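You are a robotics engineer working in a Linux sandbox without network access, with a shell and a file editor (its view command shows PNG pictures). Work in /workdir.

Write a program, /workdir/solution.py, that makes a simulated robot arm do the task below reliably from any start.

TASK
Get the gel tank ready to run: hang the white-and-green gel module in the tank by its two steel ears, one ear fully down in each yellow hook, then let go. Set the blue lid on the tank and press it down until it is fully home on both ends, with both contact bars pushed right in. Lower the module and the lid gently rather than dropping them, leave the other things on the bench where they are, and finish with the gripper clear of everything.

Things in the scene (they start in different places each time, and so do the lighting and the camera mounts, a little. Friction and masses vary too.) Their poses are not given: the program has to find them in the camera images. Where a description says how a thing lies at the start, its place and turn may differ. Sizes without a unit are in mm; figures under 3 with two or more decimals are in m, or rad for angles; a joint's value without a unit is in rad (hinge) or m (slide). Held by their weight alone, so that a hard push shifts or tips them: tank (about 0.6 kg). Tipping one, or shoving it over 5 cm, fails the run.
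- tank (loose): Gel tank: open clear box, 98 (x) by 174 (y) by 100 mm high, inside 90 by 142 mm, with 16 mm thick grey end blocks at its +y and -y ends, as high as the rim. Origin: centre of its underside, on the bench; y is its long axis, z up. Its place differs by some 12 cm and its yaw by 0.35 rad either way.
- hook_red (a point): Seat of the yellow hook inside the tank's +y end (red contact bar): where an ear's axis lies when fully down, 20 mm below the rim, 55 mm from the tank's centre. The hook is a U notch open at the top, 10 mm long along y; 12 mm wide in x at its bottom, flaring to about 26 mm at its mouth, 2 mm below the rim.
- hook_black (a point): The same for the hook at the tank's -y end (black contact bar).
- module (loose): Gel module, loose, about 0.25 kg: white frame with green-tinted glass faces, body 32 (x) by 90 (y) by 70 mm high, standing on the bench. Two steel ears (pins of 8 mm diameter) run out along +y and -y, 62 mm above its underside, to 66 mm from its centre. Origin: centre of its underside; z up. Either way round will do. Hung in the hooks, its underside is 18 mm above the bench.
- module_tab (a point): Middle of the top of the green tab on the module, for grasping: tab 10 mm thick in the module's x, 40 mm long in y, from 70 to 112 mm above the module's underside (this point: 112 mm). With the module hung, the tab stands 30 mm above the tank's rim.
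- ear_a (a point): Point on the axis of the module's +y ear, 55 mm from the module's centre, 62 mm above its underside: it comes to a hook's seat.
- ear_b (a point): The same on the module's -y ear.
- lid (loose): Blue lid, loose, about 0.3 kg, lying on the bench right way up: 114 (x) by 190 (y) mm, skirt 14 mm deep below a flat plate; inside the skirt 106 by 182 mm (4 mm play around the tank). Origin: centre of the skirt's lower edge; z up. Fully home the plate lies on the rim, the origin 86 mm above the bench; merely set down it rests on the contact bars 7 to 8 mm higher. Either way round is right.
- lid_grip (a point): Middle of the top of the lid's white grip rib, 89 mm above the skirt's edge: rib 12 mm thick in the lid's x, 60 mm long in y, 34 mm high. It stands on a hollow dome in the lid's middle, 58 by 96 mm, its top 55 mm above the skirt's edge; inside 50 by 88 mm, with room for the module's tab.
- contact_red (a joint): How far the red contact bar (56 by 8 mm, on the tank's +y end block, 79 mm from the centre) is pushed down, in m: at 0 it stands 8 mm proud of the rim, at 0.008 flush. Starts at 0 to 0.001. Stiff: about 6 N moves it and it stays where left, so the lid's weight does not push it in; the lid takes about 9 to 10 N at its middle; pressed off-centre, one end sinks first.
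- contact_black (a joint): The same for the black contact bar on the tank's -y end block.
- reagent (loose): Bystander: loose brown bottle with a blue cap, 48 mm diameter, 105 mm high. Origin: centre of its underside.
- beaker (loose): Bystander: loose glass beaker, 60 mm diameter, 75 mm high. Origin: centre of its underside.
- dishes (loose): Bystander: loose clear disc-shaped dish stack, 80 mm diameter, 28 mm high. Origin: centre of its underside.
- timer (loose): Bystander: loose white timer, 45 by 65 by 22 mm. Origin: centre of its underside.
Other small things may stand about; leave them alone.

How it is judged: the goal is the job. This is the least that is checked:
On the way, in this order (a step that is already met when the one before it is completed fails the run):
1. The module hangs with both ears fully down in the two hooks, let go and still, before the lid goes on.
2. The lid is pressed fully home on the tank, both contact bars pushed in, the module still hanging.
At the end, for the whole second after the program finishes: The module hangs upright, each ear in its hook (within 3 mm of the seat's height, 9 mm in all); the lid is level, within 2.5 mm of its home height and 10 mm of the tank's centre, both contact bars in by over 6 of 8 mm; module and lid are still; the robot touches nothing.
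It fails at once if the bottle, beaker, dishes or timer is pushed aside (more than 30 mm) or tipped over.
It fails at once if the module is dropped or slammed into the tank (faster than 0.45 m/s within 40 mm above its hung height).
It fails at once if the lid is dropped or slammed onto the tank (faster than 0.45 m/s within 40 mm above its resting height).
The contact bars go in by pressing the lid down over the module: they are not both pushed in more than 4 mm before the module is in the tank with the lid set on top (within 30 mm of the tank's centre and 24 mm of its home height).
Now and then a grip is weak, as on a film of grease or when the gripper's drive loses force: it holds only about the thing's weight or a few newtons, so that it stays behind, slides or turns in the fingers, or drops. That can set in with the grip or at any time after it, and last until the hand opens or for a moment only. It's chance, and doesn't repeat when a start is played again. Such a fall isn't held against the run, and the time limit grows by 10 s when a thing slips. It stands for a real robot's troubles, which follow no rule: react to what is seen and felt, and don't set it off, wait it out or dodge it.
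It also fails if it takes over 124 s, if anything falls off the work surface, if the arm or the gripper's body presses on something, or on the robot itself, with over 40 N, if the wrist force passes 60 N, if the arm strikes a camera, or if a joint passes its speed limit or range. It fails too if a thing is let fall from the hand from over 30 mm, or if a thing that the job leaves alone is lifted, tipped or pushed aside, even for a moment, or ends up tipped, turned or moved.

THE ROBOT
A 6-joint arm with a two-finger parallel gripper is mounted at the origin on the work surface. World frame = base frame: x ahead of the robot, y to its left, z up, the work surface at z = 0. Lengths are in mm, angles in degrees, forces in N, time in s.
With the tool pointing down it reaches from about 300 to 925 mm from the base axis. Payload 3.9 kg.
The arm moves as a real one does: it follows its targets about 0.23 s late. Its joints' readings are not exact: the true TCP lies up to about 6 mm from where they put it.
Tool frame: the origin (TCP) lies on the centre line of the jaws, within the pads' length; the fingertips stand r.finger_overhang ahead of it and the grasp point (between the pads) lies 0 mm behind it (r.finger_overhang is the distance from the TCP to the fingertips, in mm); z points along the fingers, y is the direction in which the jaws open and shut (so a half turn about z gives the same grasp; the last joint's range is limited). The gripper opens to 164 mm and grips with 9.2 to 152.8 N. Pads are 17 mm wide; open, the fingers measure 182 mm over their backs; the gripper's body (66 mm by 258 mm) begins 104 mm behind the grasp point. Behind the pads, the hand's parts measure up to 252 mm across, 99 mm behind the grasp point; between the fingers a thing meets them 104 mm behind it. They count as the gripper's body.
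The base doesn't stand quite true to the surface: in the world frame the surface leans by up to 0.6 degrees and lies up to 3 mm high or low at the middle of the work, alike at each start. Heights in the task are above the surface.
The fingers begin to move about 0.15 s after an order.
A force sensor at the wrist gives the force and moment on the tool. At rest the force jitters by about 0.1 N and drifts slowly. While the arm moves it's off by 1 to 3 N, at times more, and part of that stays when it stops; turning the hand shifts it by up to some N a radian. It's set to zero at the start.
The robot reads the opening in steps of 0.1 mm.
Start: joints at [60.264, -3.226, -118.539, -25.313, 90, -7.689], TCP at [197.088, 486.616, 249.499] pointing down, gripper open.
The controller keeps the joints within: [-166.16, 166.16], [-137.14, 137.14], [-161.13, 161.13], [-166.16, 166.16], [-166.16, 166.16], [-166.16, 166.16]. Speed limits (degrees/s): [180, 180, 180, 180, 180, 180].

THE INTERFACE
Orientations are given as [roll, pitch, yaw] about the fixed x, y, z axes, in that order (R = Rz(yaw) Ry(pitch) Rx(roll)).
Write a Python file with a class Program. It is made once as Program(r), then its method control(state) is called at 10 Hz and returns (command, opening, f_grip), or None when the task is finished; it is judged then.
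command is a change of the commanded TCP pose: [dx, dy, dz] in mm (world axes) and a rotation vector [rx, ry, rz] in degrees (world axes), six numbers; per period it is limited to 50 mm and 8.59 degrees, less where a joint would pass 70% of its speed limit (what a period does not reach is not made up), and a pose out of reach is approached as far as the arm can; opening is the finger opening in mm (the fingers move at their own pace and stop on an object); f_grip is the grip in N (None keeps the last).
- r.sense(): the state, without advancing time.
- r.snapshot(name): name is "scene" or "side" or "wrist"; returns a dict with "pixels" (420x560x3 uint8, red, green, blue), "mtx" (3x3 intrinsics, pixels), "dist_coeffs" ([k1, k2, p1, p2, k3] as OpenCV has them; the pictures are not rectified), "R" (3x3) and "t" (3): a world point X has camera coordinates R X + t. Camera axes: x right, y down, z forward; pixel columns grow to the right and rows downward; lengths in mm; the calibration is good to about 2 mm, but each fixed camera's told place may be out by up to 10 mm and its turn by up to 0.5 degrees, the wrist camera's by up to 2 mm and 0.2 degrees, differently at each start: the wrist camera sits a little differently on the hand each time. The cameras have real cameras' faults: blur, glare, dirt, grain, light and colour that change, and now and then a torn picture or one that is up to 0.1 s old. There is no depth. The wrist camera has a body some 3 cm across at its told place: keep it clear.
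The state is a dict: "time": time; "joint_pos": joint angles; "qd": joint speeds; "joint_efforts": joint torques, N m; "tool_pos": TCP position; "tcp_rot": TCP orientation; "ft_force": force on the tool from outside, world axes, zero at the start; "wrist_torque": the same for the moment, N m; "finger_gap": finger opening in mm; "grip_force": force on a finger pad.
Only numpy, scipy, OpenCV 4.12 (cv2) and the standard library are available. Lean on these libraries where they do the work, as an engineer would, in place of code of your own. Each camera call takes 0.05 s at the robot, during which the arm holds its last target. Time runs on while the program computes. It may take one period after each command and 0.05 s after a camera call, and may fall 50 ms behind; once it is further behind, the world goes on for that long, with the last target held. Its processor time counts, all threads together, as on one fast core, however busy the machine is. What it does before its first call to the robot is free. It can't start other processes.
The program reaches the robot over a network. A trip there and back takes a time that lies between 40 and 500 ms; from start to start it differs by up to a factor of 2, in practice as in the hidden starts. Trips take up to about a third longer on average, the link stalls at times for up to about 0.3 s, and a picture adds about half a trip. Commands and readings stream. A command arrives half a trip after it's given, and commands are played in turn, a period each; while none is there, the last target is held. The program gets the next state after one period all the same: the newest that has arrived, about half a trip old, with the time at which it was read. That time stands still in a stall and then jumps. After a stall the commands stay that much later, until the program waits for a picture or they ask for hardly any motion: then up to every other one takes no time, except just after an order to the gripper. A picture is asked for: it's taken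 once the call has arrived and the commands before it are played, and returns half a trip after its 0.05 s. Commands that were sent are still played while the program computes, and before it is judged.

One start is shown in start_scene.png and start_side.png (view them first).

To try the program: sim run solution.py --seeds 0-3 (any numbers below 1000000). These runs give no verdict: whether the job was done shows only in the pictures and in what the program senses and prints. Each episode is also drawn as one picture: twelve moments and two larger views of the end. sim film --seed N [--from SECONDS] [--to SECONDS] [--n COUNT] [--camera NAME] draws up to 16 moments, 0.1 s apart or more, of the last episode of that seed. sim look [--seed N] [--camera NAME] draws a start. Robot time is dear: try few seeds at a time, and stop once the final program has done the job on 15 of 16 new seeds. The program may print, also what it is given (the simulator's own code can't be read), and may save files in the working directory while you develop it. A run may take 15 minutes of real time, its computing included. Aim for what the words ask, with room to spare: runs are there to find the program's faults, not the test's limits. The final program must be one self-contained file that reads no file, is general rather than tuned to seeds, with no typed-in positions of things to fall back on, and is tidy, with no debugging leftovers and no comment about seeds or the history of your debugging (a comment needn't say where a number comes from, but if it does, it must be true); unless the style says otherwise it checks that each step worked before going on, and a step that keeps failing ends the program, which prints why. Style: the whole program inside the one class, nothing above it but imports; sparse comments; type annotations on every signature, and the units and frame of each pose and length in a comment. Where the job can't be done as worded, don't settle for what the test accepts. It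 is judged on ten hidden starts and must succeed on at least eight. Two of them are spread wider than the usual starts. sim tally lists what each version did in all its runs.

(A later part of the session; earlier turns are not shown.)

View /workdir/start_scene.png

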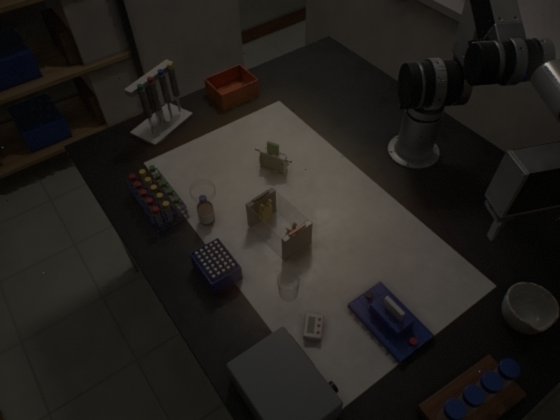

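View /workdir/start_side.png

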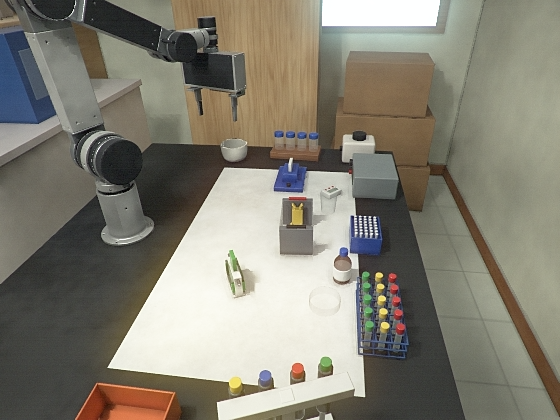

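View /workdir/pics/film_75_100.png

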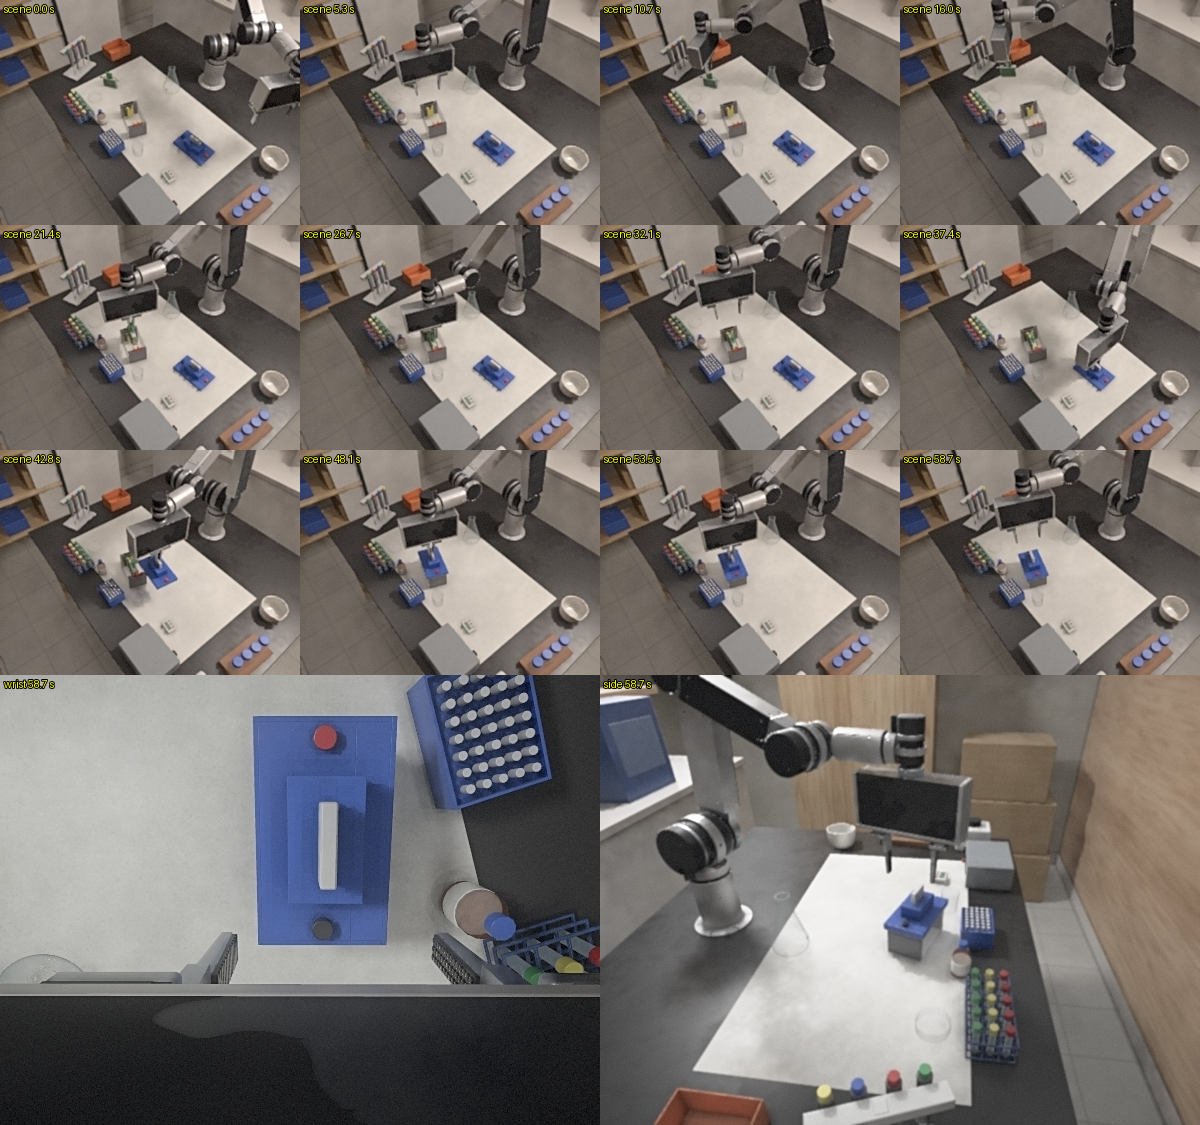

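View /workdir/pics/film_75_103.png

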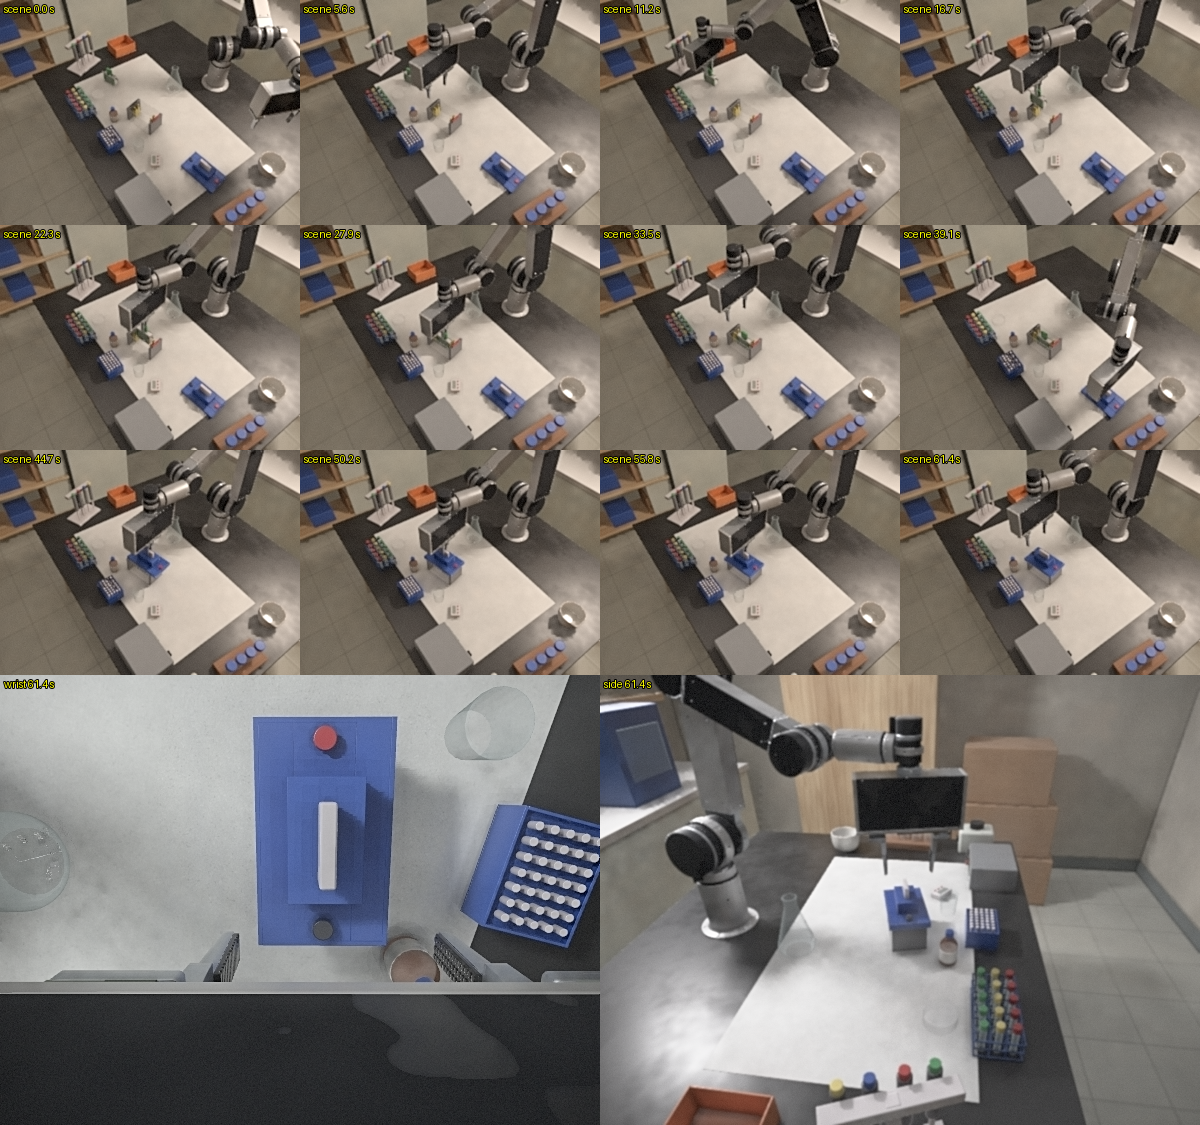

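```bash
cd /workdir && sim run solution.py --seeds 104-107
```

```text
seed 104: ran (57.75 s, 1.96 s of it while the program computed)
  peaks (forces smoothed over 0.04 s; joint_speed as a share of its limit): {'wrist_N': 23.76, 'joint_speed': 0.32}
  printed:
    56 s: done: the module hangs in its hooks and the lid is home
seed 105: ran (67.89 s, 1.83 s of it while the program computed)
  peaks (forces smoothed over 0.04 s; joint_speed as a share of its limit): {'wrist_N': 27.44, 'joint_speed': 0.41}
  printed:
    12 s: the module slipped out of the fingers
    66 s: done: the module hangs in its hooks and the lid is home
seed 106: ran (56.51 s, 2.08 s of it while the program computed)
  peaks (forces smoothed over 0.04 s; joint_speed as a share of its limit): {'wrist_N': 26.49, 'joint_speed': 0.39}
  printed:
    55 s: done: the module hangs in its hooks and the lid is home
seed 107: ran (68.53 s, 2.09 s of it while the program computed)
  peaks (forces smoothed over 0.04 s; joint_speed as a share of its limit): {'wrist_N': 21.6, 'joint_speed': 0.36}
  printed:
    40 s: the lid slipped out of the fingers
    67 s: done: the module hangs in its hooks and the lid is home
seed 104 drawn, picture: /workdir/pics/film_79_104.png
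seed 105 drawn, picture: /workdir/pics/film_79_105.png
seed 106 drawn, picture: /workdir/pics/film_79_106.png
seed 107 drawn, picture: /workdir/pics/film_79_107.png
4 run
```

```bash
cd /workdir && sim run solution.py --seeds 108-111
```

```text
seed 108: ran (54.91 s, 1.94 s of it while the program computed)
  peaks (forces smoothed over 0.04 s; joint_speed as a share of its limit): {'wrist_N': 22.02, 'joint_speed': 0.32}
  printed:
    53 s: done: the module hangs in its hooks and the lid is home
seed 109: ran (54.53 s, 1.83 s of it while the program computed)
  peaks (forces smoothed over 0.04 s; joint_speed as a share of its limit): {'wrist_N': 26.52, 'joint_speed': 0.36}
  printed:
    53 s: done: the module hangs in its hooks and the lid is home
seed 110: ran (54.18 s, 2.04 s of it while the program computed)
  peaks (forces smoothed over 0.04 s; joint_speed as a share of its limit): {'wrist_N': 26.62, 'joint_speed': 0.38}
  printed:
    53 s: done: the module hangs in its hooks and the lid is home
seed 111: ran (63.71 s, 2.05 s of it while the program computed)
  peaks (forces smoothed over 0.04 s; joint_speed as a share of its limit): {'wrist_N': 22.21, 'joint_speed': 0.38}
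  printed:
    38 s: the lid slipped out of the fingers
    62 s: done: the module hangs in its hooks and the lid is home
seed 108 drawn, picture: /workdir/pics/film_83_108.png
seed 109 drawn, picture: /workdir/pics/film_83_109.png
seed 110 drawn, picture: /workdir/pics/film_83_110.png
seed 111 drawn, picture: /workdir/pics/film_83_111.png
4 run
```

```bash
cd /workdir && sim run solution.py --seeds 112-115; sim tally | tail -3
```

```text
seed 112: ran (53.45 s, 1.88 s of it while the program computed)
  peaks (forces smoothed over 0.04 s; joint_speed as a share of its limit): {'wrist_N': 20.47, 'joint_speed': 0.34}
  printed:
    52 s: done: the module hangs in its hooks and the lid is home
seed 113: ran (61.9 s, 1.85 s of it while the program computed)
  peaks (forces smoothed over 0.04 s; joint_speed as a share of its limit): {'wrist_N': 28.02, 'joint_speed': 0.39}
  printed:
    60 s: done: the module hangs in its hooks and the lid is home
seed 114: ran (69.43 s, 2.1 s of it while the program computed)
  peaks (forces smoothed over 0.04 s; joint_speed as a share of its limit): {'wrist_N': 25.8, 'joint_speed': 0.43}
  printed:
    41 s: the lid slipped out of the fingers
    68 s: done: the module hangs in its hooks and the lid is home
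seed 115: ran (57.23 s, 1.77 s of it while the program computed)
  peaks (forces smoothed over 0.04 s; joint_speed as a share of its limit): {'wrist_N': 24.79, 'joint_speed': 0.4}
  printed:
    56 s: done: the module hangs in its hooks and the lid is home
seed 112 drawn, picture: /workdir/pics/film_87_112.png
seed 113 drawn, picture: /workdir/pics/film_87_113.png
seed 114 drawn, picture: /workdir/pics/film_87_114.png
seed 115 drawn, picture: /workdir/pics/film_87_115.png
4 run
version 14, dev/run.py: 2 runs, on seeds 11,19; peak wrist force 28 N, highest fall 71 mm, largest shift of a thing to be left alone 0 mm
version 15, dev/run.py: 2 runs, on seeds 16,21; peak wrist force 46 N, highest fall 0 mm, largest shift of a thing to be left alone 0 mm
version 16, solution.py as it stands: 16 runs, on seeds 100-115; peak wrist force 28 N, highest fall 92 mm, largest shift of a thing to be left alone 0 mm
```

```bash
cd /workdir && python3 - <<'E'
import cv2,glob,numpy as np
ims=[]
for s in range(100,116):
    im=cv2.imread(glob.glob(f'pics/film_*_{s}.png')[0])
    a=im[690:990,200:460]; b=cv2.resize(im[850:1000,840:970],(260,300),interpolation=cv2.INTER_CUBIC)
    t=np.hstack([a,b]); cv2.putText(t,str(s),(5,25),0,.8,(0,0,255),2); ims.append(t)
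cv2.imwrite('dev/a.png',np.vstack([np.hstack(ims[i:i+4]) for i in range(0,16,4)]))
E
sim film --seed 105 --from 10 --to 14.5 --n 8 --camera side; sim film --seed 107 --from 38 --to 42 --n 8 --camera side; sim film --seed 111 --from 36 --to 40 --n 8 --camera side; sim film --seed 114 --from 39 --to 43 --n 8 --camera side
```

View /workdir/dev/a.png

```text
picture: /workdir/pics/part_4_105.png
picture: /workdir/pics/part_5_107.png
picture: /workdir/pics/part_6_111.png
picture: /workdir/pics/part_7_114.png
```

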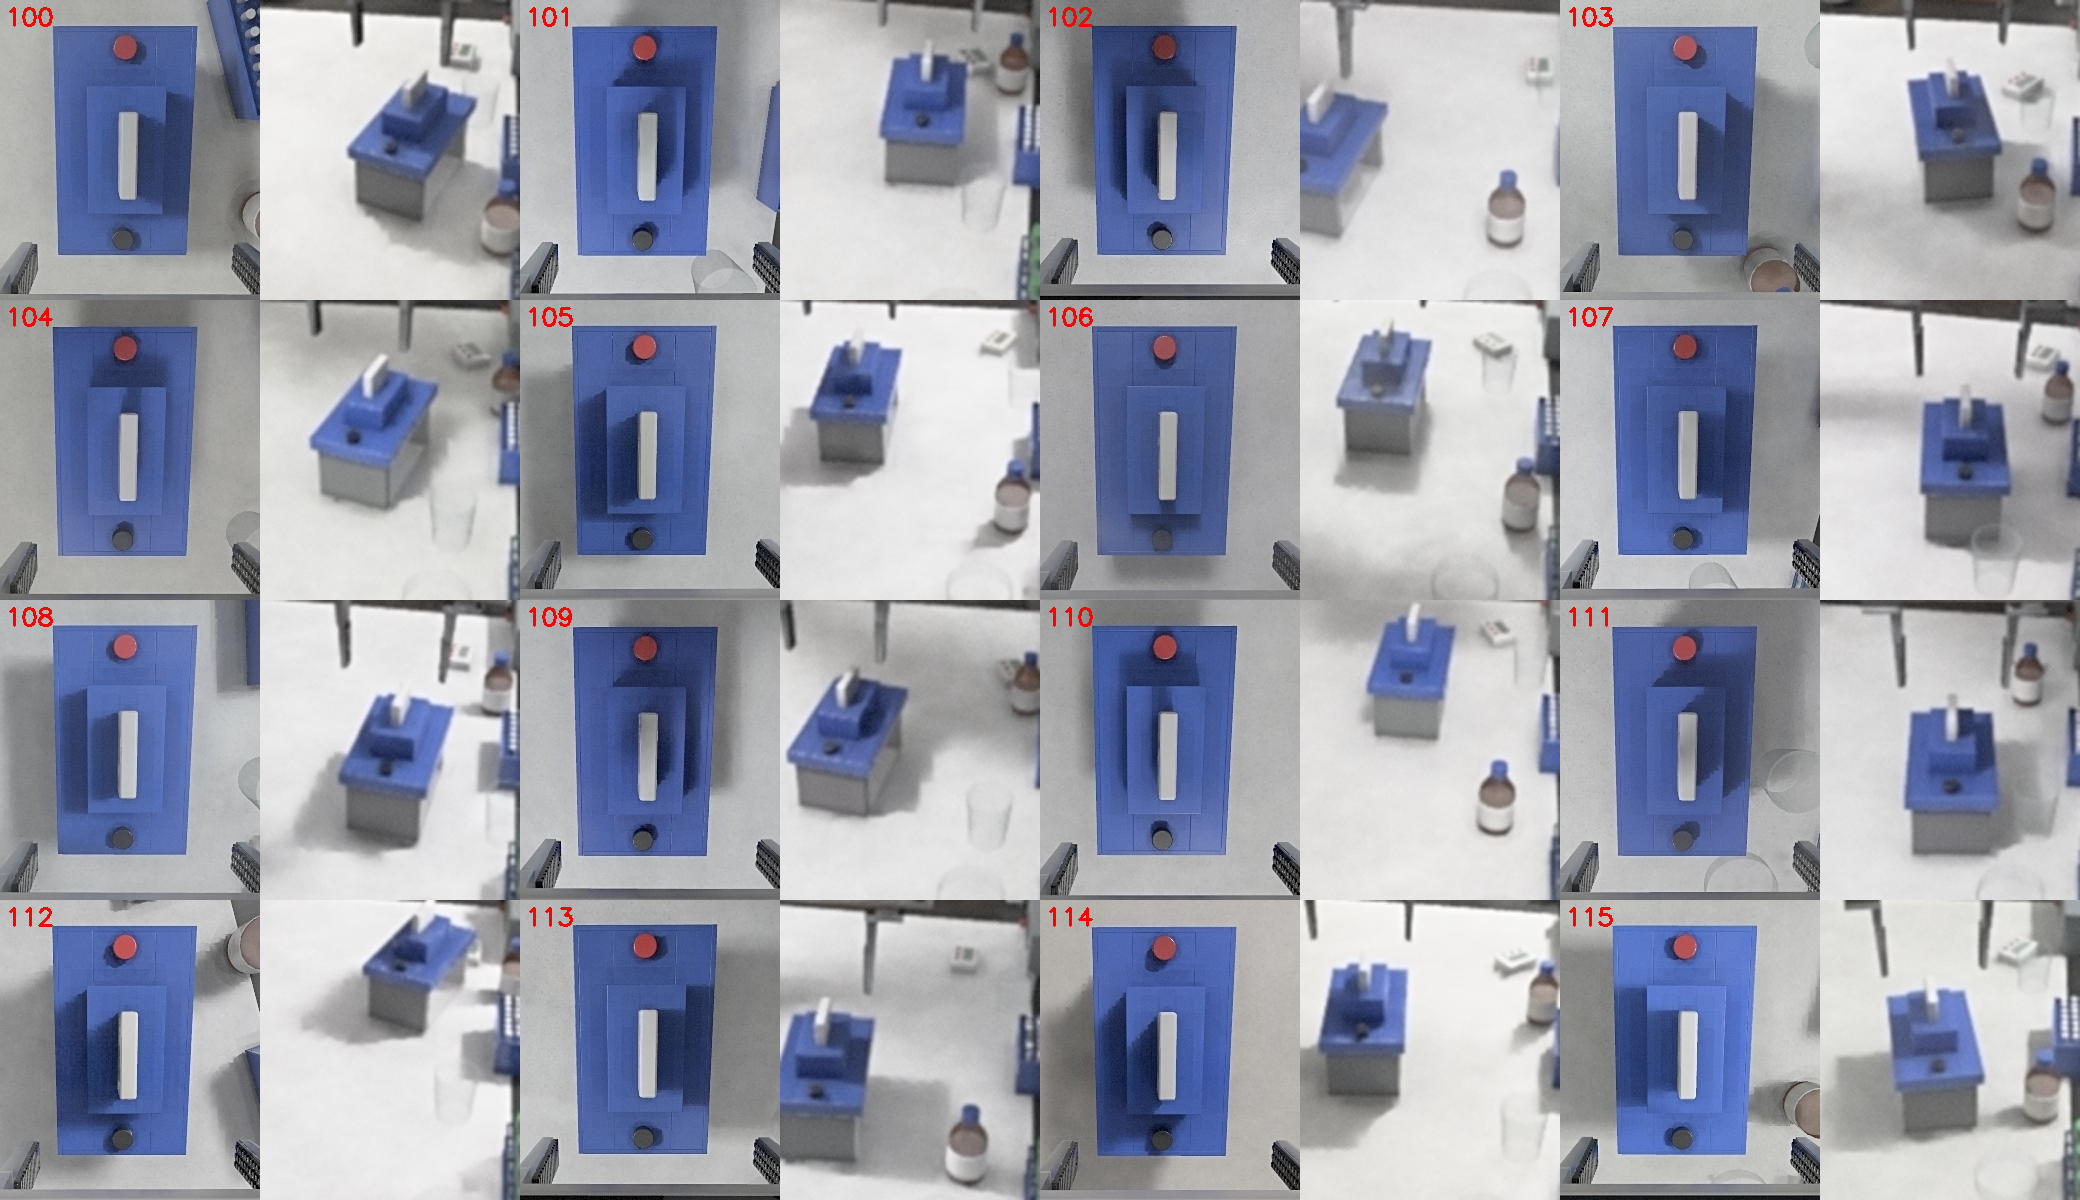

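```bash
cd /workdir && python3 - <<'E'
import cv2,numpy as np
ims=[cv2.imread(f'pics/part_{n}.png') for n in ('4_105','5_107','6_111','7_114')]
print([i.shape for i in ims])
cv2.imwrite('dev/a.png',np.vstack(ims[:2])); cv2.imwrite('dev/b.png',np.vstack(ims[2:]))
E
```

View /workdir/dev/a.png

View /workdir/dev/b.png

```text
[(900, 1200, 3), (900, 1200, 3), (900, 1200, 3), (900, 1200, 3)]
```

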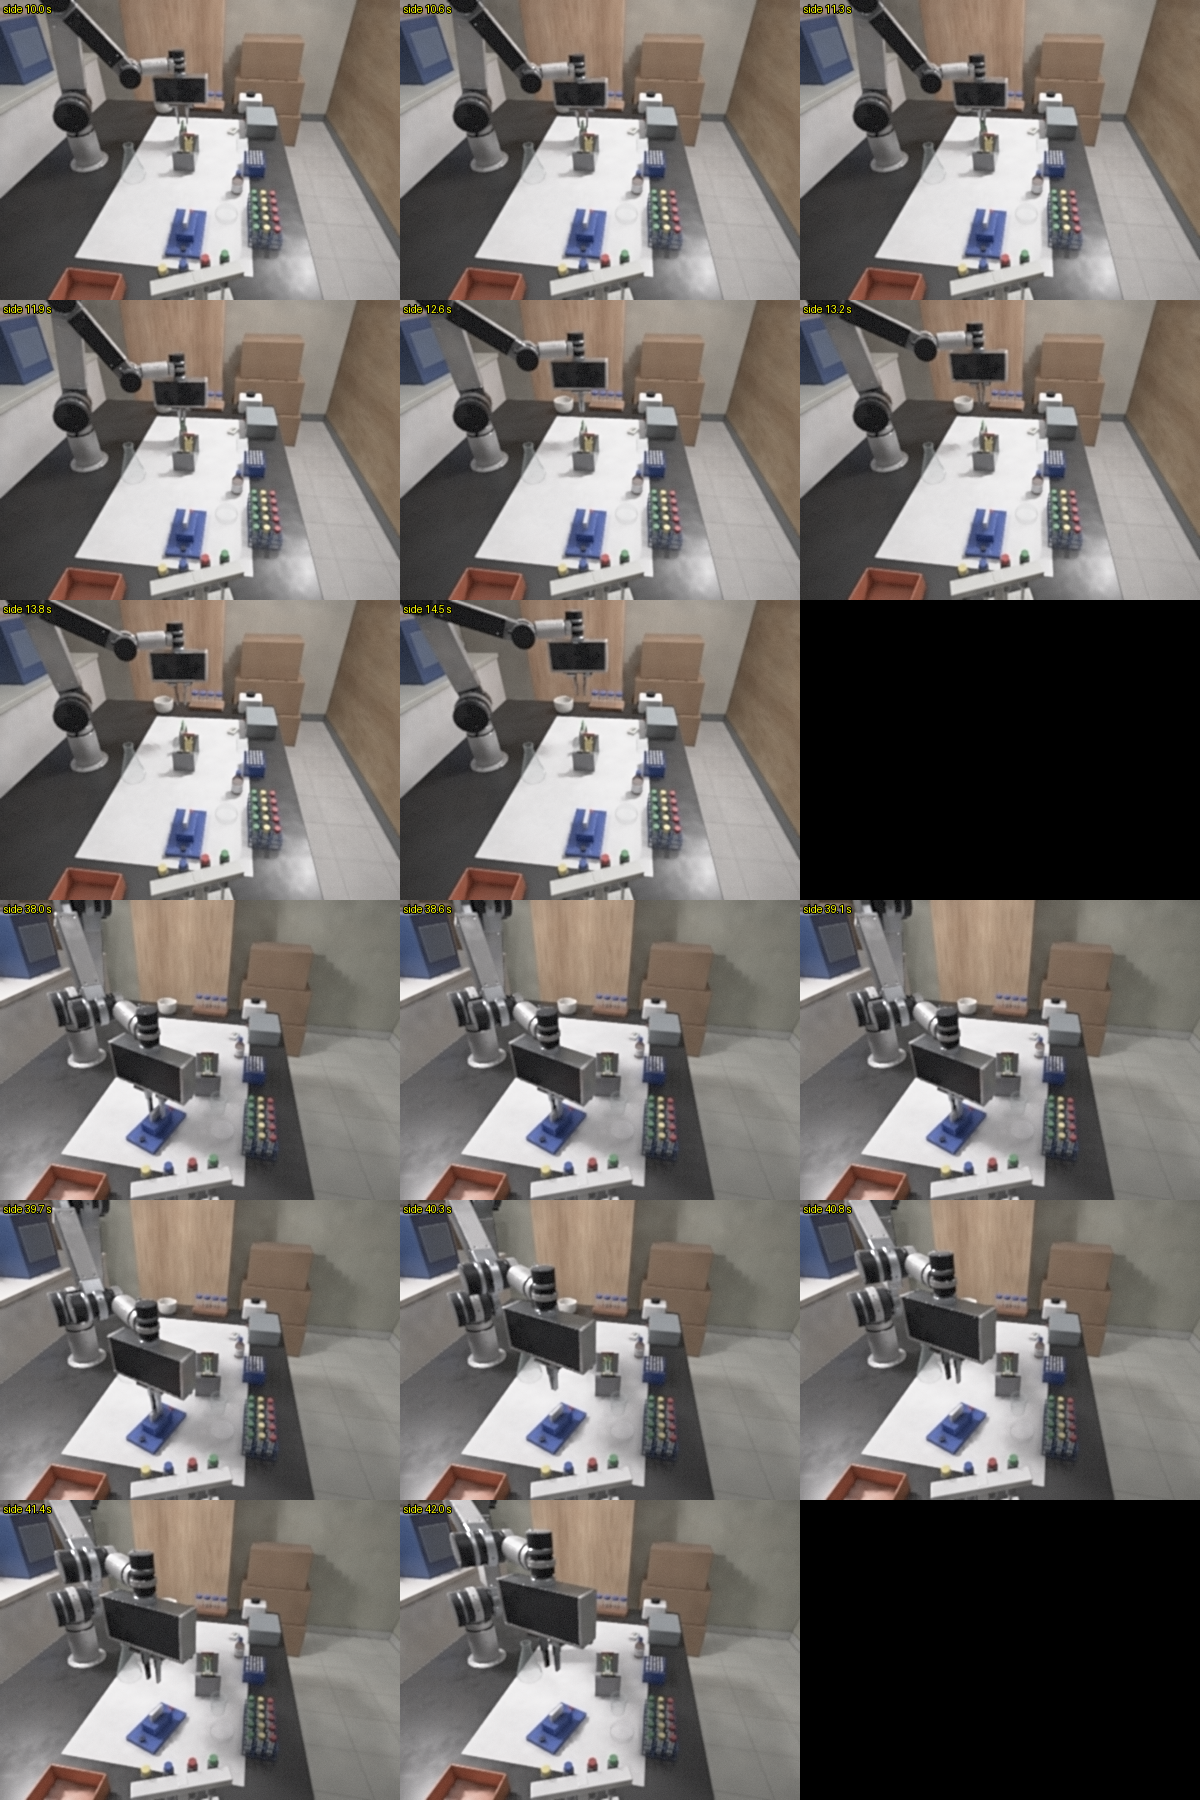

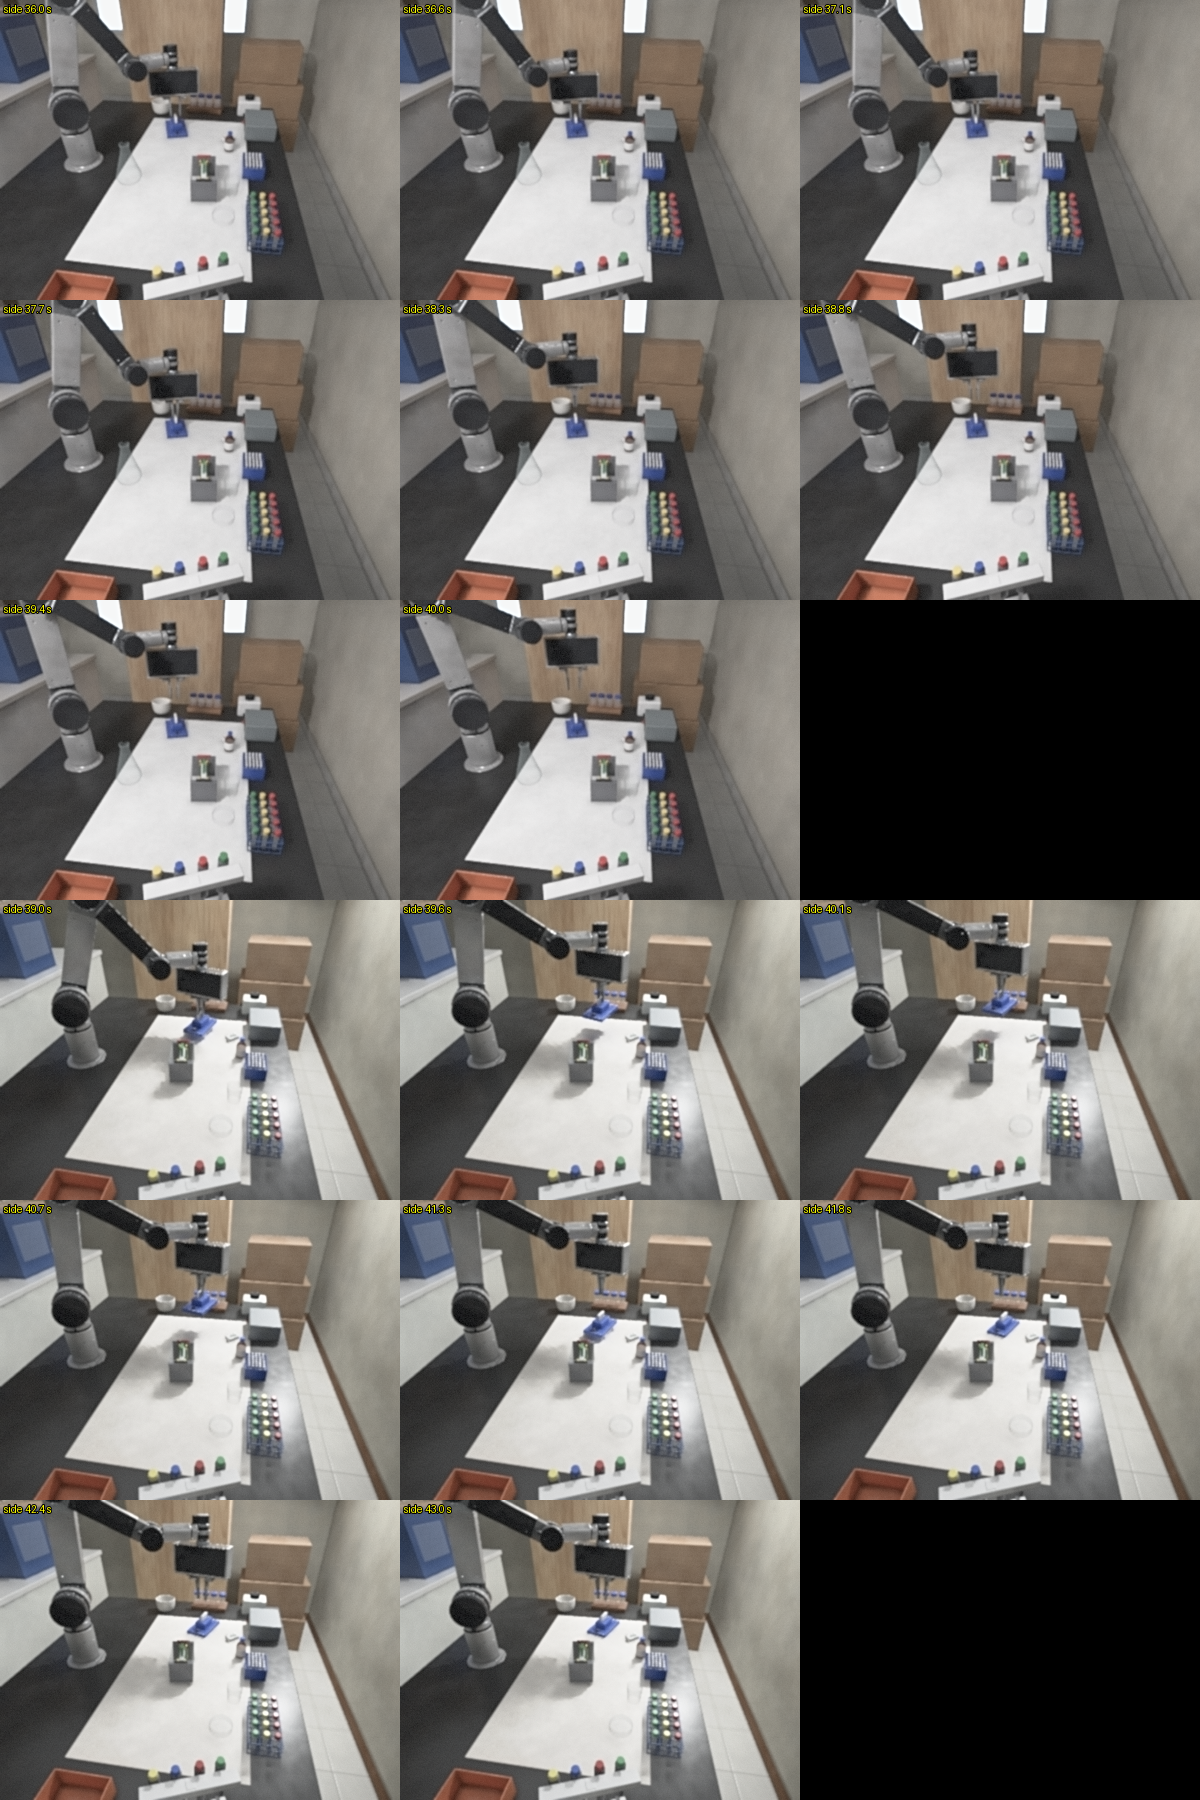

